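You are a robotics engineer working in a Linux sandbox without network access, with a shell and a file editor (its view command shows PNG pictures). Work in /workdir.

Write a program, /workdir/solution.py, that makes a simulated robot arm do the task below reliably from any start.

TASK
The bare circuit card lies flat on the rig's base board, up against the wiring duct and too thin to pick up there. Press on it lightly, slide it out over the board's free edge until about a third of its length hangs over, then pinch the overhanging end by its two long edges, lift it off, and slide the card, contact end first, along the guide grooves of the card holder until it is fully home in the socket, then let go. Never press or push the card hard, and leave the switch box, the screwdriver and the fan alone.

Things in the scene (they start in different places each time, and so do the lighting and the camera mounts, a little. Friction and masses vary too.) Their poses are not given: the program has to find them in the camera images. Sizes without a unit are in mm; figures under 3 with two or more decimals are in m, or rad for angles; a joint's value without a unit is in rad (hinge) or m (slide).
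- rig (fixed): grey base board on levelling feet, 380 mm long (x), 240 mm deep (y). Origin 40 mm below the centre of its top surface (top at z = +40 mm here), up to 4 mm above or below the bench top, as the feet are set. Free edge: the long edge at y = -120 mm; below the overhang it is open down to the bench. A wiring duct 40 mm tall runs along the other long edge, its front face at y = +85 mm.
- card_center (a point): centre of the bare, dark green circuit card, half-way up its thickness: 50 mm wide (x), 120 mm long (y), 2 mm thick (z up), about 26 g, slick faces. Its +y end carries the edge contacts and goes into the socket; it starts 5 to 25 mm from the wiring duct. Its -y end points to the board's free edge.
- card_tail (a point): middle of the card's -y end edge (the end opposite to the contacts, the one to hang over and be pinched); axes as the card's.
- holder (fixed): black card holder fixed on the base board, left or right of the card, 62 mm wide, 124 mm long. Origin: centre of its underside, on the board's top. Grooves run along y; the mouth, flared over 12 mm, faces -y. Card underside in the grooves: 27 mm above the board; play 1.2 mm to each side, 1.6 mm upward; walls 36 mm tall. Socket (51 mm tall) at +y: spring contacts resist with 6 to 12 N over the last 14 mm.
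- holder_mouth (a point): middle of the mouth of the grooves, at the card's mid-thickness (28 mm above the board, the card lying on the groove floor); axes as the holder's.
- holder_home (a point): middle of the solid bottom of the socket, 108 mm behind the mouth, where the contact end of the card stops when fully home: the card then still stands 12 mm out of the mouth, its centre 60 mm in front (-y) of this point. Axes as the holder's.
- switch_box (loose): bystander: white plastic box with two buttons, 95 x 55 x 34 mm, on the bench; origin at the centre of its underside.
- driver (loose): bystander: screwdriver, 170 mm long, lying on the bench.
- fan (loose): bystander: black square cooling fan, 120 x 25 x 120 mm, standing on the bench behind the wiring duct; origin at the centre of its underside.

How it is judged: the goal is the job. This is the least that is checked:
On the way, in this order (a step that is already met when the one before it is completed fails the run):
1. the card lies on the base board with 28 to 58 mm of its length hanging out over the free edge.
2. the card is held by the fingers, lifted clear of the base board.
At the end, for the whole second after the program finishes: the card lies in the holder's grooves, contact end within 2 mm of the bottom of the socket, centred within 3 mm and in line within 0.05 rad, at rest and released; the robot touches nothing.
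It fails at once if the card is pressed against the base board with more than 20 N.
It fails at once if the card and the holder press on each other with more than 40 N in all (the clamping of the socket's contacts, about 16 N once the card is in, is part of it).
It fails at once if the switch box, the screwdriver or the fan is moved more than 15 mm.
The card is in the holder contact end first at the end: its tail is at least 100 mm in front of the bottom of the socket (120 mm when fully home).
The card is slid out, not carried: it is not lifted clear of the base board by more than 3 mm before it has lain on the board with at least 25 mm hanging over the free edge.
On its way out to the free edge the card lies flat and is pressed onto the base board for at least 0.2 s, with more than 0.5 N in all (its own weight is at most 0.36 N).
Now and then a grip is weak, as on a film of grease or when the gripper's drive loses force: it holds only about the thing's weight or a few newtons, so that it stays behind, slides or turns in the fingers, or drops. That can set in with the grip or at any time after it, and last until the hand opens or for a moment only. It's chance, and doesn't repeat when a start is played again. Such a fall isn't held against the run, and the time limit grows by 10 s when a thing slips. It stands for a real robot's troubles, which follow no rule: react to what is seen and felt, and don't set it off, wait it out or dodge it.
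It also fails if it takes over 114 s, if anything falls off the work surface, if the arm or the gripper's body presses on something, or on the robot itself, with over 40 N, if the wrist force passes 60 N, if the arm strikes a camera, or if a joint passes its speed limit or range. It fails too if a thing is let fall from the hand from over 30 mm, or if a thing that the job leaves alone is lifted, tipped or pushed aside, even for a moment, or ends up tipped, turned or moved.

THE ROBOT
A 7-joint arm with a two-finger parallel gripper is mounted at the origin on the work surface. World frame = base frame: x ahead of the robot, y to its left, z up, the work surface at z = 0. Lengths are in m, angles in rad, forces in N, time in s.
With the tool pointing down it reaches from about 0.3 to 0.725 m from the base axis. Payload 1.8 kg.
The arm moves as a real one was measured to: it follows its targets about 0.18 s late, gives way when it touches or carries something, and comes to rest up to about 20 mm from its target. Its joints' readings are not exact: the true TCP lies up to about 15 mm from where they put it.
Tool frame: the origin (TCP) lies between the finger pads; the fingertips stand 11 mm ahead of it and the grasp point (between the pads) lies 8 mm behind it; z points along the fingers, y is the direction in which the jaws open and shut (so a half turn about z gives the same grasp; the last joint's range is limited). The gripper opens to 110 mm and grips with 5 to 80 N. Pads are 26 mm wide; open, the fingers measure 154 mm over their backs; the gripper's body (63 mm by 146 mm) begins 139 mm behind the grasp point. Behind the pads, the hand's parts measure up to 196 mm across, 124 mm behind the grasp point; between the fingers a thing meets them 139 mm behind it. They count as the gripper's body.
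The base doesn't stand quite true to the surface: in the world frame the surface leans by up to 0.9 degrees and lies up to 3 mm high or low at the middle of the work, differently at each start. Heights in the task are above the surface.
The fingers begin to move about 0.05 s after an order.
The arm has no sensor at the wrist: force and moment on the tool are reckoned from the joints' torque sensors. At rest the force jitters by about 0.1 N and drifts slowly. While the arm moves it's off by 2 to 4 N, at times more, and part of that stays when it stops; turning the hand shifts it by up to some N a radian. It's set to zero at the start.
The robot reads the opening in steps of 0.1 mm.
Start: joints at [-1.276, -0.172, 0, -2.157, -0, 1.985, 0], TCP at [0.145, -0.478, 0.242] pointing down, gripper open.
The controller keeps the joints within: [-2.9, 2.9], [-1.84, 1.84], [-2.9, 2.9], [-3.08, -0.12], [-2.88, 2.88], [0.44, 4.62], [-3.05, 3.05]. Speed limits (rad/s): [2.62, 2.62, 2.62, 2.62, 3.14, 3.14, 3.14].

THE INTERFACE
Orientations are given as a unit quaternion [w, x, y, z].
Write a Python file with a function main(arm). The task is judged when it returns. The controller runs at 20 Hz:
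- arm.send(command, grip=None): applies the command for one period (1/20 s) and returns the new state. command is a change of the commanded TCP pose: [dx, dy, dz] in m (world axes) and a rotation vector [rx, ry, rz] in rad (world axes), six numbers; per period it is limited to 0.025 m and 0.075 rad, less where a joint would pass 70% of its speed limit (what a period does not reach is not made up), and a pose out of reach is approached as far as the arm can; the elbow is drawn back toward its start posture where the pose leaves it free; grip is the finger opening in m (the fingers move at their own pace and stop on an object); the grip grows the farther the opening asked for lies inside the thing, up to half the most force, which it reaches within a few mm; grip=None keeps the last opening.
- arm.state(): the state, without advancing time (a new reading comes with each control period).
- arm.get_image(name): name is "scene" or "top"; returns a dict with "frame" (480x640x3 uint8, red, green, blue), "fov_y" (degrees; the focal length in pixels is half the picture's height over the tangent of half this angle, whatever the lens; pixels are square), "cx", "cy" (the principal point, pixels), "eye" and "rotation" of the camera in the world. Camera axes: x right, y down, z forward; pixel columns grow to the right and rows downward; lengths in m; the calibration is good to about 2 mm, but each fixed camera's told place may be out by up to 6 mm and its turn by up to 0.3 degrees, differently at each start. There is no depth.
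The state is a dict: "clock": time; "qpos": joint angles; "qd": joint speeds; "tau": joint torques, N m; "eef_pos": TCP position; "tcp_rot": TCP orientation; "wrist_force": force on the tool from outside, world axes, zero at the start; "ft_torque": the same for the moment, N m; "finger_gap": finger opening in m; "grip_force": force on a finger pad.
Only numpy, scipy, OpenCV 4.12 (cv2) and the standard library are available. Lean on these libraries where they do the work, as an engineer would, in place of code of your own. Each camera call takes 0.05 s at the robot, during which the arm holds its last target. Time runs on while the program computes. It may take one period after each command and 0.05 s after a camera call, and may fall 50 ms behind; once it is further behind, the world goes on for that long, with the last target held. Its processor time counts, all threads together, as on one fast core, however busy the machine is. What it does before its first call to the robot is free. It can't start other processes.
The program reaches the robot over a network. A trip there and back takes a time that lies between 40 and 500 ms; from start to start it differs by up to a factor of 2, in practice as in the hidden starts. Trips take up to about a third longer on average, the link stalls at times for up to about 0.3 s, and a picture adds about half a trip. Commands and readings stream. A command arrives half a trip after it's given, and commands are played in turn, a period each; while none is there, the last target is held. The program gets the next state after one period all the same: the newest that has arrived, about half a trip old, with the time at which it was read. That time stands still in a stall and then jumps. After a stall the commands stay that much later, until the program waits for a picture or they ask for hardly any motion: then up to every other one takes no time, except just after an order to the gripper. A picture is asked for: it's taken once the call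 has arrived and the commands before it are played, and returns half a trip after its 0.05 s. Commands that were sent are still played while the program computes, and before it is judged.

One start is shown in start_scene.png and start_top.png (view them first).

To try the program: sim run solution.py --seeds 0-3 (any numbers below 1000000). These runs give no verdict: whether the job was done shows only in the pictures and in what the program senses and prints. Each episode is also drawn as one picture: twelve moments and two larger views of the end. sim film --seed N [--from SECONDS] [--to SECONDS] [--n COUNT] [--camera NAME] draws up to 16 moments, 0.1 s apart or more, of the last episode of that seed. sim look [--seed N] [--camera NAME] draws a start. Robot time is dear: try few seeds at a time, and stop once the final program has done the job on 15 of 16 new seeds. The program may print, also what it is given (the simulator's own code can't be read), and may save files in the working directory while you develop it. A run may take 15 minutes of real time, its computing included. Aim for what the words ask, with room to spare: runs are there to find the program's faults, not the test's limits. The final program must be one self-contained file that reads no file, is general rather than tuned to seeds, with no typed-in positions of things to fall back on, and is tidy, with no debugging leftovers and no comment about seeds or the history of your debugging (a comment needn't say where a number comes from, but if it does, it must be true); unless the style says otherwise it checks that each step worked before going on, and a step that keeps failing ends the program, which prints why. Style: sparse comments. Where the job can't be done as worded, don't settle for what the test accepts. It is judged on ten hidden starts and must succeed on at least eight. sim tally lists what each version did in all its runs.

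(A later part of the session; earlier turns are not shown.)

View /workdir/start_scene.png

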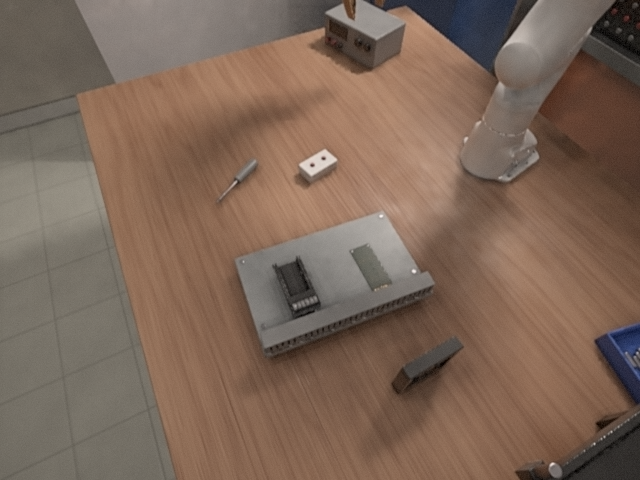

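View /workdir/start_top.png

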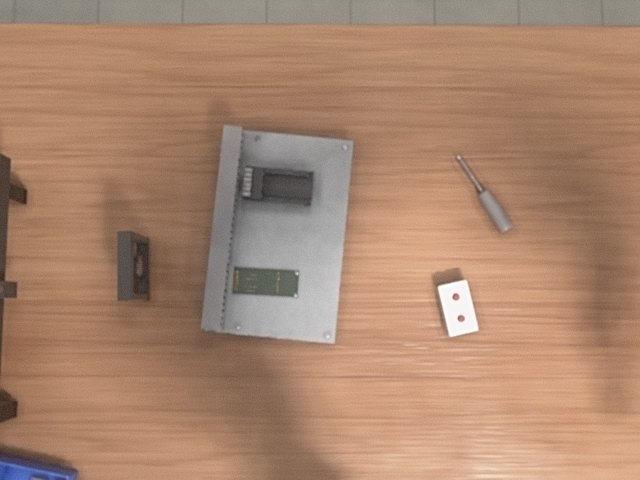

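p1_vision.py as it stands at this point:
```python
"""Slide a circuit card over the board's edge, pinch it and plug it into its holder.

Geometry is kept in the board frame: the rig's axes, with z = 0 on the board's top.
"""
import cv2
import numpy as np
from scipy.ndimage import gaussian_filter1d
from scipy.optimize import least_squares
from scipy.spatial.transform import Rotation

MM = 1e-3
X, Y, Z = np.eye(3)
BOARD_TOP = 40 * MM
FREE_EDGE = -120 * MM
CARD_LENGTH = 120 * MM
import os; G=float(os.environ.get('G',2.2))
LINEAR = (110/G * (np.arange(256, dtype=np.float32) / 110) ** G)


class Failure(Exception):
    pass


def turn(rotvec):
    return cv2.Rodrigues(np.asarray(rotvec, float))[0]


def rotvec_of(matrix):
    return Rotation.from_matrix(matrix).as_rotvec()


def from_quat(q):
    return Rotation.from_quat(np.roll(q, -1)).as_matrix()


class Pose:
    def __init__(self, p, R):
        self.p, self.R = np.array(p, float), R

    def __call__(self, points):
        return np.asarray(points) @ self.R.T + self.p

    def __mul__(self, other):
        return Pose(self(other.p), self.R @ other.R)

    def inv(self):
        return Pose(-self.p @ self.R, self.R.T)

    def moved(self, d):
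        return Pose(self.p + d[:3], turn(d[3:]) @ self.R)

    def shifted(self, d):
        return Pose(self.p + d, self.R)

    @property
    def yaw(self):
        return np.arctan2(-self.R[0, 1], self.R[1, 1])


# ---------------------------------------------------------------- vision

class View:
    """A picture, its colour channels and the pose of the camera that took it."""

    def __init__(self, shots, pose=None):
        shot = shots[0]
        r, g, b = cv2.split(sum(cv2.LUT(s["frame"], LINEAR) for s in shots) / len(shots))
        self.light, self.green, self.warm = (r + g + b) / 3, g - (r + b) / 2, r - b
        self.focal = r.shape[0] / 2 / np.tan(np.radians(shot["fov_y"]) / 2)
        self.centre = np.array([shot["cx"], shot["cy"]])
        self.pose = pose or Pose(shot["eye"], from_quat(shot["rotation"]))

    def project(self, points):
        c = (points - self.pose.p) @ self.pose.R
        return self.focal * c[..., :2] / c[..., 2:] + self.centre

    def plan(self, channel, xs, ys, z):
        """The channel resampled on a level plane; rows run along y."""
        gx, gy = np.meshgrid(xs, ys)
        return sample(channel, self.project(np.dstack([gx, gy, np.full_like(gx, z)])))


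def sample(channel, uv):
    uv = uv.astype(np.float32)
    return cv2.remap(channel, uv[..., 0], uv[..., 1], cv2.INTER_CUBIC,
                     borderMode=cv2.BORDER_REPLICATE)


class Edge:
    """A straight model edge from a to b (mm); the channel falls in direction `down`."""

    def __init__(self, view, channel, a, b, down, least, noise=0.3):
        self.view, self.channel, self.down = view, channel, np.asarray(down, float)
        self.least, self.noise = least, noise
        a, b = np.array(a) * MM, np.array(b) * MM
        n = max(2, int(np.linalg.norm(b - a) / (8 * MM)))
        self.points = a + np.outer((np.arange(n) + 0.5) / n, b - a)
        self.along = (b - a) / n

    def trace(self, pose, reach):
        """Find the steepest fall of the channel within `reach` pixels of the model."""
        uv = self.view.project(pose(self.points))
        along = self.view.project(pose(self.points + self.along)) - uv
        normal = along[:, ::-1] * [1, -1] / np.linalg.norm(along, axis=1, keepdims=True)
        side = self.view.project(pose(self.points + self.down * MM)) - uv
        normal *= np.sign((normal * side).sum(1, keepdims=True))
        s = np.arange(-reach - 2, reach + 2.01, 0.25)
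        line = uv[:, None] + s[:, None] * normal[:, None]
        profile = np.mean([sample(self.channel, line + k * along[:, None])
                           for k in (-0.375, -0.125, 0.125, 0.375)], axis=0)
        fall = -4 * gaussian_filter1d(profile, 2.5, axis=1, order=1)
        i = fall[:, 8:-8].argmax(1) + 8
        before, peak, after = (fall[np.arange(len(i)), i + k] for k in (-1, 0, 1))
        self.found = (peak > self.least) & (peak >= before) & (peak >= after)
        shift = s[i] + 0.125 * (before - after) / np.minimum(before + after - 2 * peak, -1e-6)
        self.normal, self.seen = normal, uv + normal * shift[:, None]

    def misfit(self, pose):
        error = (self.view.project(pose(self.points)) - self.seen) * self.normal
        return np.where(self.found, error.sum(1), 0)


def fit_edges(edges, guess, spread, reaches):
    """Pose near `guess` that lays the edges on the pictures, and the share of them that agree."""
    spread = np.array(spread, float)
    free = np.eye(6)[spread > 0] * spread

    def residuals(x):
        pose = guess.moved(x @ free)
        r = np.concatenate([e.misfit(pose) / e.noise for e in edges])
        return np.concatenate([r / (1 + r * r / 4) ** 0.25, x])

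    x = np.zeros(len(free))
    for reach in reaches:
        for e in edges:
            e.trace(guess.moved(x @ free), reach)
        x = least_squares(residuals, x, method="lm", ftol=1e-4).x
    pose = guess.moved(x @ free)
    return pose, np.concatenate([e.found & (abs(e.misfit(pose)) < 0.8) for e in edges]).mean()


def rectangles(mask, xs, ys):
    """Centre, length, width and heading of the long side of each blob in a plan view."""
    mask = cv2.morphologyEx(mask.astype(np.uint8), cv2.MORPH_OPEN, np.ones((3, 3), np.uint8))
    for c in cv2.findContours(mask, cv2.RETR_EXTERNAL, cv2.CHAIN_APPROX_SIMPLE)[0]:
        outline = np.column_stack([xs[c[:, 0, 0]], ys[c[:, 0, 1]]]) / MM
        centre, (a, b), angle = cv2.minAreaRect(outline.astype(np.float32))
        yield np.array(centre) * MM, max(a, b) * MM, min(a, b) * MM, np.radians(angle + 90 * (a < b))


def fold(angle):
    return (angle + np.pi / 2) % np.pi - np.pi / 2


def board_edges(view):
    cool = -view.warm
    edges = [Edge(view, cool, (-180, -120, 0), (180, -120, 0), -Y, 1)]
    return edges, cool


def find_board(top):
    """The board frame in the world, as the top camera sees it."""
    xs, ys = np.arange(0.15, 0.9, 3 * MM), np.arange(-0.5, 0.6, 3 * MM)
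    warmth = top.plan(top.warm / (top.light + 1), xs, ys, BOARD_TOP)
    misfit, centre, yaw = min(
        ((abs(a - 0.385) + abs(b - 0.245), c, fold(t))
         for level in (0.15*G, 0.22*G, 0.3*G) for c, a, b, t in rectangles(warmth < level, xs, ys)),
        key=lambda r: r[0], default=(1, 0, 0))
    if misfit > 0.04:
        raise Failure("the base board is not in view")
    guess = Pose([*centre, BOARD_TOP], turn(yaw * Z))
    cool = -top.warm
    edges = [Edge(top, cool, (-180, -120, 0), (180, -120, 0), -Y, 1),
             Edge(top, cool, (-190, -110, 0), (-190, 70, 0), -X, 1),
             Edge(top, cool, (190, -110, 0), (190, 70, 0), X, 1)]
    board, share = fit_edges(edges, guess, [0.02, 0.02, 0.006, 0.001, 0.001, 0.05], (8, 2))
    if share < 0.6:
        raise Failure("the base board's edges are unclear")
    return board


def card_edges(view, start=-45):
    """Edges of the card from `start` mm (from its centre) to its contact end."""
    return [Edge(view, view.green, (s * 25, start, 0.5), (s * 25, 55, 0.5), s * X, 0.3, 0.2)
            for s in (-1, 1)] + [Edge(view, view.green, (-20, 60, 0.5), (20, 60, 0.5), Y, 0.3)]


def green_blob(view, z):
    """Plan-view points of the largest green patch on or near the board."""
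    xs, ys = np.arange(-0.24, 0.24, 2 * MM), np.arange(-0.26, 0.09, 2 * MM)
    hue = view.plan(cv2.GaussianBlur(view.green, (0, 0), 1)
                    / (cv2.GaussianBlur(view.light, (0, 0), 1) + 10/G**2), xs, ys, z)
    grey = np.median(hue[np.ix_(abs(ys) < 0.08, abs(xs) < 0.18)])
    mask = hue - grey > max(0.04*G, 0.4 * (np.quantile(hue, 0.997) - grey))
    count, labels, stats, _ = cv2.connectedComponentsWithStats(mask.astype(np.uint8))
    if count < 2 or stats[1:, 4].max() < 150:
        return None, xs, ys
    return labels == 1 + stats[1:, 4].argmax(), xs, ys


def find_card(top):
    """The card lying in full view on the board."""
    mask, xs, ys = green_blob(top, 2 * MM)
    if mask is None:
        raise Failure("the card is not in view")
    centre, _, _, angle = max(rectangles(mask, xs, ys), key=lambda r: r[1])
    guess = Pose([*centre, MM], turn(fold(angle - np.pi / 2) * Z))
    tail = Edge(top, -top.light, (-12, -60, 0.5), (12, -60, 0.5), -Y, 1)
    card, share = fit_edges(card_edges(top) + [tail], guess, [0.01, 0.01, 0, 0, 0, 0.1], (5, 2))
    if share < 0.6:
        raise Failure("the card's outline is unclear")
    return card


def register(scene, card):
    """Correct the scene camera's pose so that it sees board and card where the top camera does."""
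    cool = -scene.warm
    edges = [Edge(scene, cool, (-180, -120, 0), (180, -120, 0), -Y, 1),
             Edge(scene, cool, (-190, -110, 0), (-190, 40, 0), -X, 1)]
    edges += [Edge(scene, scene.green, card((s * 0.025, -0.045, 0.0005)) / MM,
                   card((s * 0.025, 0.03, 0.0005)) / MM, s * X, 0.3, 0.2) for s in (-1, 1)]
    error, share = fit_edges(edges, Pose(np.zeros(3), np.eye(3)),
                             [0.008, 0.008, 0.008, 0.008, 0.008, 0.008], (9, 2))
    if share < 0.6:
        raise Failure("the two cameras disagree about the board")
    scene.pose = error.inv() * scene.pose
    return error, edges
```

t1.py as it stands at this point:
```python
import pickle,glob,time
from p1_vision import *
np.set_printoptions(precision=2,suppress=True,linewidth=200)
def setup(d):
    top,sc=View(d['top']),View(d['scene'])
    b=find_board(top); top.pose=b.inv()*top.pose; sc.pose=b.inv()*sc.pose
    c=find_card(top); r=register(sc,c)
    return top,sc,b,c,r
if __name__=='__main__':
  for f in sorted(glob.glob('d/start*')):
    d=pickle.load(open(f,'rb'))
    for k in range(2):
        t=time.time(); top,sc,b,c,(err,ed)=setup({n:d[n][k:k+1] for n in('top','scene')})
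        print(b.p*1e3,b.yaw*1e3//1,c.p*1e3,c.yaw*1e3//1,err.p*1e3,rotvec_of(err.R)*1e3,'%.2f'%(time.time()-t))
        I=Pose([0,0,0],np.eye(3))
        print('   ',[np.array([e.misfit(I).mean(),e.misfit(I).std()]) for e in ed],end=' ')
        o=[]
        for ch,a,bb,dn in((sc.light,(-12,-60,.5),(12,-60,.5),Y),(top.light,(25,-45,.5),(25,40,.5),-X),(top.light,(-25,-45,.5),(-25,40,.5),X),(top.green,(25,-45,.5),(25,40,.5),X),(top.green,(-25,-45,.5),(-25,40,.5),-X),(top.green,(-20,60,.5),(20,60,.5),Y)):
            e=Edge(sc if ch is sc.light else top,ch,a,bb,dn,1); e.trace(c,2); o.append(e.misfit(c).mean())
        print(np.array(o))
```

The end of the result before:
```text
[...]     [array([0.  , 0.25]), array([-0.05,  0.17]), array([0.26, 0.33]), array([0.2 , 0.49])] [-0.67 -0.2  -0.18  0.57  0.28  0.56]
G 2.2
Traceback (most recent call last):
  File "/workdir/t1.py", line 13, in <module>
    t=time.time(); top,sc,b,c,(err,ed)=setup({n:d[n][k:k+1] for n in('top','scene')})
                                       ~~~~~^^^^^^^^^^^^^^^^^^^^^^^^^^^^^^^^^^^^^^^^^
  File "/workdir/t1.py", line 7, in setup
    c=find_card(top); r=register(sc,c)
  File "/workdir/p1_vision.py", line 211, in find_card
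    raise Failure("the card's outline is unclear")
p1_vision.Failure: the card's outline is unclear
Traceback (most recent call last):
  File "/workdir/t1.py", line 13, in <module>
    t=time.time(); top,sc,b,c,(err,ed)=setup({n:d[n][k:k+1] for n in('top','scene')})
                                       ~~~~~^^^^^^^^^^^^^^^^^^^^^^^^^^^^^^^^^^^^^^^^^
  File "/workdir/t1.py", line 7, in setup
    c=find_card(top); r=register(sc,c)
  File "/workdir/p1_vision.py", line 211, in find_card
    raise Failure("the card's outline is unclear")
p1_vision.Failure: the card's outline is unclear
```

```bash
cd /workdir; cat > t2.py <<'E'
import pickle,glob,time
from p1_vision import *
import p1_vision as V
np.set_printoptions(precision=1,suppress=True,linewidth=220)
for f in sorted(glob.glob('d/start*'))[:3]:
    d=pickle.load(open(f,'rb'))
    top=View(d['top'])
    b=find_board(top); top.pose=b.inv()*top.pose; c=find_card(top)
    raw=np.mean([s['frame'] for s in d['top']],0).astype(np.float32)
    gx,gy=np.meshgrid(np.arange(16,35,1.)*MM,np.arange(-40,30,1)*MM)
    for nm,P in(('card',c(np.dstack([gx,gy,0*gx]))),('board',np.dstack([gy*2,-.095-gx,0*gx]))):
        a=sample(raw,top.project(P)); print(nm)
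        for g in (1,2.2):
            l=110/g*(a/110)**g
            ch=l[...,1]-(l[...,0]+l[...,2])/2 if nm=='card' else l[...,0]-l[...,2]
            print(g,l.mean((0,2)),'\n  ',ch.mean(0),ch.std(0).mean())
E
G=1 python3 t2.py
```

```text
card
1 [ 95.6  95.4  94.9  93.4  90.9  89.4  93.1 102.8 120.2 140.  158.2 170.1 177.8 181.1 182.7 182.9 183.2 183.3 183.3] 
   [10.7 10.6 10.3  9.8  9.2  8.4  7.2  6.1  4.8  3.7  2.5  1.5  0.6 -0.1 -0.6 -0.9 -1.1 -1.3 -1.3] 0.46272513
2.2 [ 37.   36.8  36.4  35.2  33.   31.8  34.7  43.2  60.9  85.2 111.4 130.6 143.9 149.7 152.8 153.2 153.7 153.9 153.8] 
   [ 9.2  9.   8.7  8.2  7.4  6.6  6.   5.7  5.4  4.9  3.9  2.6  1.1 -0.1 -1.1 -1.7 -2.1 -2.3 -2.5] 0.51602596
board
1 [174.6 175.7 177.5 179.6 180.3 176.5 164.6 143.1 116.   90.3  71.4  63.9  63.3  65.8  68.3  69.9  70.7  71.1  71.6] 
   [-2.4 -2.1 -1.6 -0.8  0.4  2.1  4.3  7.2 10.5 13.9 17.6 20.8 23.8 26.2 28.2 29.5 30.5 31.2 31.8] 0.7197345
2.2 [138.3 140.1 143.2 147.1 148.3 141.5 121.4  89.3  56.4  32.6  19.7  15.5  15.4  16.8  18.2  19.2  19.7  20.   20.4] 
   [-4.2 -3.7 -2.9 -1.4  0.7  3.7  7.1  9.9 11.2 11.1 10.6 11.1 12.6 14.5 16.3 17.5 18.4 18.9 19.5] 1.0246955
card
1 [ 76.8  76.2  75.5  74.3  72.4  71.1  72.1  78.   89.2 103.2 116.  125.5 131.4 134.2 135.2 135.3 135.3 135.3 134.9] 
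   [ 9.2  9.1  8.9  8.6  8.1  7.3  6.5  5.5  4.5  3.5  2.5  1.6  0.9  0.4 -0.  -0.3 -0.5 -0.6 -0.7] 0.3208376
2.2 [22.9 22.6 22.1 21.3 20.1 19.2 19.8 23.6 31.6 43.5 56.2 66.9 73.9 77.5 78.8 78.9 78.9 78.9 78.5] 
   [ 6.   6.   5.8  5.5  5.   4.4  4.   3.7  3.5  3.2  2.6  1.9  1.1  0.5 -0.  -0.4 -0.6 -0.7 -0.8] 0.2857145
board
1 [134.5 135.4 137.  138.6 138.7 135.1 125.3 109.4  90.5  74.   63.5  59.5  60.1  62.5  64.1  64.5  64.9  65.6  66.3] 
   [ 1.   1.2  1.7  2.6  3.9  5.8  8.3 11.4 14.9 18.6 22.4 25.9 29.  31.5 33.4 34.8 35.8 36.5 37. ] 1.0325983
2.2 [77.9 79.  81.1 83.2 83.3 78.7 66.7 49.6 32.8 21.3 15.4 13.6 14.  15.3 16.3 16.5 16.8 17.2 17.6] 
   [ 1.2  1.6  2.3  3.4  5.2  7.5  9.8 11.4 11.9 11.8 11.8 12.7 14.4 16.4 17.9 18.8 19.5 20.2 20.7] 1.1350783
card
1 [ 84.6  84.4  83.6  82.2  80.2  78.6  79.3  85.6  98.4 114.5 129.6 140.8 147.5 150.3 151.5 152.1 152.8 153.1 152.8] 
   [ 9.8  9.7  9.4  9.1  8.6  7.8  6.8  5.7  4.6  3.5  2.4  1.5  0.8  0.2 -0.2 -0.5 -0.7 -0.7 -0.8] 0.31924298
2.2 [ 28.2  28.1  27.6  26.5  25.1  23.9  24.4  28.9  39.2  54.8  71.8  86.1  95.4  99.4 101.1 102.  103.1 103.6 103.1] 
   [ 7.3  7.2  6.9  6.5  6.   5.3  4.7  4.3  4.1  3.7  3.   2.   1.1  0.4 -0.3 -0.7 -1.  -1.1 -1.1] 0.28794107
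board
1 [147.2 148.1 149.7 151.5 151.7 147.3 136.4 117.9  96.1  75.5  62.1  56.9  57.7  60.2  62.1  63.   63.5  63.9  64. ] 
   [-0.6 -0.4  0.   0.8  1.8  3.4  5.4  7.9 10.8 14.1 17.3 20.3 22.9 25.1 26.7 28.  28.8 29.4 29.9] 0.57315785
2.2 [ 94.9  96.1  98.5 101.1 101.4  95.2  80.3  58.4  37.3  22.1  14.5  12.1  12.6  13.8  14.9  15.4  15.7  15.9  16. ] 
   [-0.8 -0.5  0.1  1.1  2.7  4.8  7.   8.7  9.3  9.1  8.8  9.4 10.8 12.5 13.8 14.7 15.3 15.7 16. ] 0.72151816
```

```bash
cd /workdir; python3 - <<'E'
import re
s=open('p1_vision.py').read()
s=s.replace('''sum(cv2.LUT(s["frame"], LINEAR) for s in shots) / len(shots))
        self.light, self.green, self.warm = (r + g + b) / 3, g - (r + b) / 2, r - b
''','''np.mean([s["frame"] for s in shots], axis=0, dtype=np.float32))
        self.light, self.green, self.warm, self.blue = (r + g + b) / 3, g - (r + b) / 2, r - b, b
''')
s=re.sub(r'import os; G=.*\nLINEAR.*\n','',s)
s=s.replace('*G','').replace('10/G**2','10').replace('+ 1), xs','+ 5), xs')
s=s.replace('''down, least, noise=0.3):
        self.view, self.channel, self.down = view, channel, np.asarray(down, float)
        self.least, self.noise = least, noise
''','''down, least, noise=0.3, blur=0.6, inset=0.0):
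        self.view, self.channel, self.down = view, channel, np.asarray(down, float)
        self.least, self.noise, self.blur, self.inset = least, noise, blur, inset
''').replace('''        s = np.arange(-reach - 2, reach + 2.01, 0.25)
        line = uv[:, None] + s[:, None] * normal[:, None]
''','''        s = np.arange(-reach - 5, reach + 5.01, 0.25)
        line = uv[:, None] + (s[:, None] - self.inset) * normal[:, None]
''').replace('profile, 2.5,','profile, 4 * self.blur,').replace('fall[:, 8:-8].argmax(1) + 8','fall[:, 20:-20].argmax(1) + 20')
a=s.index('def board_edges'); b=s.index('def find_board')
s=s[:a]+'''def board_edges(view, sides, sharp):
    channel, blur = (view.blue, 0.6) if sharp else (-view.warm, 1.2)
    lines = [((-180, -120, 0), (180, -120, 0), -Y)]
    lines += [((s * 190, -110, 0), (s * 190, 40, 0), s * X) for s in sides]
    return [Edge(view, channel, *line, 2, blur=blur) for line in lines]


'''+s[b:]
a=s.index('    cool = -top.warm'); b=s.index('    if share < 0.6:\n        raise Failure("the base board\'s')
s=s[:a]+'''    spread = [0.02, 0.02, 0.006, 0.001, 0.001, 0.05]
    guess, _ = fit_edges(board_edges(top, (-1, 1), False), guess, spread, (8,))
    board, share = fit_edges(board_edges(top, (-1, 1), True), guess, spread, (2.5, 1.5))
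'''+s[b:]
a=s.index('def card_edges'); b=s.index('def green_blob')
s=s[:a]+'''def green_edge(view, a, b, down):
    # Colour is blurred more than brightness and fades a little inside the card's outline.
    return Edge(view, view.green, a, b, down, 0.3, blur=1.5, inset=0.75)


def card_edges(view, start=-40):
    """The card's long edges from `start` mm (from its centre) on, and its contact end."""
    return ([green_edge(view, (s * 25, start, 0.5), (s * 25, 52, 0.5), s * X) for s in (-1, 1)]
            + [green_edge(view, (-18, 60, 0.5), (18, 60, 0.5), Y)])


'''+s[b:]
a=s.index('    cool = -scene.warm'); b=s.index('    if share < 0.6:\n        raise Failure("the two')
s=s[:a]+'''    sides = [green_edge(scene, card((s * 0.025, -0.04, 0.0005)) / MM,
                        card((s * 0.025, 0.03, 0.0005)) / MM, s * X) for s in (-1, 1)]
    error = Pose(np.zeros(3), np.eye(3))
    for sharp, reaches in (False, (9,)), (True, (2.5, 1.5)):
        edges = board_edges(scene, (-1,), sharp) + sides
        error, share = fit_edges(edges, error, [0.006] * 6, reaches)
'''+s[b:]
open('p1_vision.py','w').write(s)
s=open('t1.py').read()
s=s.replace("e=Edge(sc if ch is sc.light else top,ch,a,bb,dn,1)","e=green_edge(top,a,bb,dn) if ch is top.green else Edge(sc if ch is sc.light else top,ch,a,bb,dn,1)")
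s=s.replace("(top.green,(25,-45","(top.light,(-20,60,.5),(20,60,.5),-Y),(top.green,(25,-45")
open('t1.py','w').write(s)
E
python3 t1.py
```

```text
[559.09 117.92  42.49] 22.0 [88.26  1.91  1.  ] -33.0 [-0.37  3.44 -5.54] [  4.83 -14.54   2.43] 0.06
    [array([-0.  ,  0.06]), array([0.02, 0.06]), array([-0.29,  0.09]), array([-0.26,  0.19])] [-0.16 -0.17  0.    0.19 -0.25 -0.27 -0.04]
[559.12 117.87  42.31] 21.0 [88.29  2.23  1.  ] -37.0 [-0.46  3.51 -5.34] [  5.1  -14.52   2.83] 0.05
    [array([-0.  ,  0.06]), array([0.02, 0.05]), array([-0.25,  0.1 ]), array([-0.19,  0.11])] [-0.   -0.18  0.02  0.81 -0.28 -0.29 -0.06]
[572.07 127.72  42.86] -115.0 [77.38 11.87  1.  ] -56.0 [-9.06  3.78 -5.34] [  3.92 -12.62   9.18] 0.06
    [array([0. , 0.1]), array([0.02, 0.15]), array([-0.48,  0.34]), array([-0.29,  0.19])] [ 0.56 -0.02 -0.05  1.25 -0.33 -0.34 -0.02]
[572.09 127.72  43.19] -115.0 [77.37 11.8   1.  ] -60.0 [-9.05  3.97 -5.38] [  3.47 -14.28  10.18] 0.07
    [array([-0.  ,  0.08]), array([0.03, 0.16]), array([-0.53,  0.19]), array([-0.4 ,  0.24])] [ 0.6  -0.11  0.05  1.24 -0.38 -0.41  0.2 ]
[587.44 172.85  33.74] -66.0 [-93.88   8.61   1.  ] -60.0 [ 3.18  1.69 10.98] [ 6.77 -3.14 11.14] 0.07
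    [array([-0.  ,  0.08]), array([0.07, 0.1 ]), array([-0.62,  0.19]), array([-0.25,  0.19])] [ 0.23 -0.06 -0.13  1.13 -0.26 -0.27  0.53]
[587.39 172.86  34.  ] -65.0 [-93.94   8.73   1.  ] -55.0 [ 3.57  1.8  10.85] [ 5.84 -1.07  9.59] 0.07
    [array([-0.  ,  0.07]), array([0.06, 0.09]), array([-0.5 ,  0.19]), array([-0.19,  0.12])] [ 0.28  0.04 -0.19  1.03 -0.26 -0.23  0.28]
[589.41 146.    38.59] -123.0 [92.46  9.68  1.  ] -38.0 [0.43 0.94 8.64] [-4.75  7.07 12.9 ] 0.08
    [array([-0.  ,  0.16]), array([0.01, 0.21]), array([-0.41,  0.27]), array([-0.29,  0.24])] [ 0.18  0.03 -0.33  0.48 -0.18 -0.2   0.13]
[589.4  146.03  38.68] -123.0 [92.56  9.82  1.  ] -38.0 [0.25 1.07 8.76] [-3.61  2.56 12.61] 0.08
    [array([0.01, 0.18]), array([-0.01,  0.26]), array([-0.44,  0.18]), array([-0.35,  0.23])] [ 0.11 -0.03 -0.25  0.38 -0.14 -0.14  0.08]
[571.63 195.01  30.14] 125.0 [84.46 -0.07  1.  ] -13.0 [ 5.4  -4.73  7.47] [-4.25 -7.59  8.81] 0.09
    [array([0.  , 0.08]), array([0.03, 0.13]), array([-0.55,  0.11]), array([-0.35,  0.12])] [ 0.68  0.04 -0.29  0.82 -0.35 -0.31  0.22]
[571.71 195.01  29.89] 125.0 [84.36 -0.3   1.  ] -15.0 [ 5.77 -4.5   8.35] [-3.58 -8.11  8.61] 0.08
    [array([0.  , 0.09]), array([0.03, 0.16]), array([-0.65,  0.12]), array([-0.35,  0.08])] [ 0.51  0.07 -0.37  0.93 -0.31 -0.3   0.37]
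[585.49 125.45  38.38] -140.0 [83.83 16.41  1.  ] 25.0 [-9.46 -1.22  5.49] [ 2.66 -5.65  8.1 ] 0.09
    [array([0.  , 0.07]), array([0.02, 0.07]), array([-0.42,  0.39]), array([-0.2 ,  0.15])] [ 0.38 -0.13 -0.23  1.07 -0.17 -0.14  0.26]
[585.47 125.47  38.3 ] -140.0 [83.82 16.87  1.  ] 30.0 [-9.44 -1.08  5.74] [ 1.86 -5.78  8.07] 0.08
    [array([-0.  ,  0.07]), array([0.02, 0.08]), array([-0.44,  0.18]), array([-0.35,  0.22])] [ 0.58 -0.12 -0.27  0.54 -0.11 -0.14  0.02]
```

```bash
cd /workdir; python3 - <<'E'
s=open('p1_vision.py').read()
s=s.replace('inset=0.75','inset=0.4').replace('(s * 25, start, 0.5), (s * 25, 52, 0.5)','(s * 25, start, 0), (s * 25, 52, 0)').replace('(-18, 60, 0.5), (18, 60, 0.5)','(-18, 60, 0), (18, 60, 0)')
s=s.replace('''def green_blob''','''def lying_card_edges(view, card=Pose(np.zeros(3), np.eye(3))):
    """The card's long edges and tail, dark against the board."""
    lines = [((s * 25, -48, 0), (s * 25, 25, 0), s * X) for s in (-1, 1)]
    lines.append(((-12, -60, 1), (12, -60, 1), -Y))
    return [Edge(view, -view.blue, card(np.array(a) * MM) / MM, card(np.array(b) * MM) / MM,
                 down, 2, inset=0.1) for a, b, down in lines]


def green_blob''')
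s=s.replace('''    tail = Edge(top, -top.light, (-12, -60, 0.5), (12, -60, 0.5), -Y, 1)
''','').replace('card_edges(top) + [tail]','lying_card_edges(top)')
a=s.index('    sides = [green_edge(scene'); b=s.index('    error = Pose(np.z')
s=s[:a]+s[b:]
s=s.replace("sharp) + sides","sharp) + (lying_card_edges(scene, card) if sharp else [])")
open('p1_vision.py','w').write(s)
s=open('t1.py').read()
s=s[:s.index("        o=[]")]+'''        p,sh=fit_edges(card_edges(top)+card_edges(sc,-40)[:2],c,[.01,.01,.01,.03,.001,.05],(3,2))
        print('\\n      green',(p([0,.05,0])-c([0,.05,0]))*1e3,rotvec_of(p.R@c.R.T)*1e3,sh)
'''
open('t1.py','w').write(s)
E
python3 t1.py; cat > t3.py <<'E'
from t1 import *
rows=[]
for f in sorted(glob.glob('d/start*')):
    d=pickle.load(open(f,'rb')); top,sc,b,c,_=setup(d)
    xs=np.arange(-.07,.07,.0005)-np.sign(c.p[0])*.085; ys=np.arange(.1,-.075,-.0005)
    rows.append(np.vstack([v.plan(v.light,xs,ys,z) for v,z in((top,.036),(sc,.036),(top,.051),(sc,.051))]))
cv2.imwrite('z.png',(255*(np.clip(np.hstack(rows),0,200)/200)**.7).astype(np.uint8))
E
python3 t3.py
```

View /workdir/z.png

```text
[559.09 117.92  42.49] 22.0 [88.22  1.82  1.  ] -39.0 [-0.89  2.51 -7.22] [  3.57 -11.52   1.  ] 0.07
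    [array([-0.01,  0.06]), array([0.01, 0.08]), array([0.04, 0.04]), array([0.06, 0.03]), array([0.21, 0.03])] 
      green [-0.04 -0.57 -0.03] [-4.67  0.03  2.06] 1.0
[559.12 117.87  42.31] 21.0 [88.19  1.99  1.  ] -38.0 [-0.94  2.45 -7.11] [  4.71 -10.71   0.84] 0.06
    [array([-0.01,  0.06]), array([0.01, 0.07]), array([0.05, 0.04]), array([0.06, 0.05]), array([0.15, 0.05])] 
      green [ 0.2  -0.28 -0.02] [-4.01 -0.01 -1.62] 1.0
[572.07 127.72  42.86] -115.0 [77.52 11.66  1.  ] -60.0 [-10.06   1.2   -8.38] [ 9.84 -7.28  5.54] 0.06
    [array([0.01, 0.1 ]), array([0.01, 0.14]), array([-0.1 ,  0.06]), array([-0.07,  0.05]), array([-0.2 ,  0.05])] 
      green [-0.08 -0.16 -1.14] [-24.11   0.05   0.62] 1.0
[572.09 127.72  43.19] -115.0 [77.3  11.67  1.  ] -57.0 [-9.85  1.13 -8.65] [10.58 -6.44  4.83] 0.06
    [array([0.01, 0.08]), array([0.01, 0.15]), array([-0.09,  0.06]), array([-0.07,  0.04]), array([-0.24,  0.05])] 
      green [ 0.15 -0.57  0.45] [-10.27   0.03  -3.99] 0.9791666666666666
[587.44 172.85  33.74] -66.0 [-93.77   9.09   1.  ] -57.0 [ 0.24 -2.4   4.07] [7.39 0.58 9.22] 0.06
    [array([0.01, 0.09]), array([0.03, 0.09]), array([-0.23,  0.06]), array([-0.16,  0.08]), array([-0.14,  0.01])] 
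      green [-0.18 -1.74  0.88] [10.27  0.1  -0.49] 1.0
[587.39 172.86  34.  ] -65.0 [-93.66   9.17   1.  ] -56.0 [ 0.23 -2.35  3.81] [6.33 0.15 9.12] 0.06
    [array([0.01, 0.07]), array([0.04, 0.09]), array([-0.27,  0.07]), array([-0.17,  0.07]), array([-0.17,  0.  ])] 
      green [-0.24 -1.53  0.07] [ 3.8   0.11 -0.34] 1.0
[589.41 146.    38.59] -123.0 [92.95  9.86  1.  ] -38.0 [-0.24 -1.27  5.76] [-2.4  13.49  8.54] 0.06
    [array([0.01, 0.17]), array([-0.01,  0.19]), array([-0.05,  0.12]), array([-0.05,  0.06]), array([-0.07,  0.03])] 
      green [-0.58 -1.19  0.79] [9.42 0.11 1.09] 1.0
[589.4  146.03  38.68] -123.0 [92.91  9.74  1.  ] -39.0 [-0.08 -0.6   6.43] [-2.98  9.35  8.12] 0.08
    [array([0.01, 0.19]), array([-0.02,  0.24]), array([-0.04,  0.1 ]), array([-0.03,  0.04]), array([0.05, 0.05])] 
      green [-0.32 -0.66  0.39] [-1.55  0.12 -1.04] 1.0
[571.63 195.01  30.14] 125.0 [84.92  0.3   1.  ] -16.0 [ 3.57 -8.07  2.03] [2.96 4.26 2.47] 0.08
    [array([0.02, 0.08]), array([-0.  ,  0.12]), array([-0.12,  0.07]), array([-0.11,  0.04]), array([-0.46,  0.08])] 
      green [-0.62 -1.5   0.79] [6.86 0.11 4.5 ] 1.0
[571.71 195.01  29.89] 125.0 [84.91  0.27  1.  ] -17.0 [ 3.64 -7.97  2.6 ] [3.41 2.98 2.82] 0.08
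    [array([0.02, 0.1 ]), array([-0.  ,  0.15]), array([-0.13,  0.06]), array([-0.12,  0.07]), array([-0.38,  0.03])] 
      green [-0.66 -1.88  0.45] [7.23 0.16 4.  ] 0.9791666666666666
[585.49 125.45  38.38] -140.0 [84.01 16.88  1.  ] 25.0 [-9.89 -3.19  3.38] [ 8.93 -0.38  4.3 ] 0.08
    [array([0.02, 0.07]), array([0.  , 0.07]), array([-0.09,  0.06]), array([-0.08,  0.04]), array([-0.28,  0.06])] 
      green [-0.16 -1.54  0.51] [-8.12  0.13 -1.72] 0.9375
[585.47 125.47  38.3 ] -140.0 [84.09 16.83  1.  ] 24.0 [-9.95 -3.29  3.28] [8.05 0.05 4.06] 0.07
    [array([0.02, 0.07]), array([-0.  ,  0.08]), array([-0.07,  0.05]), array([-0.07,  0.05]), array([-0.28,  0.07])] 
      green [-0.27 -0.52 -0.94] [-14.25   0.17   2.22] 0.9583333333333334
```

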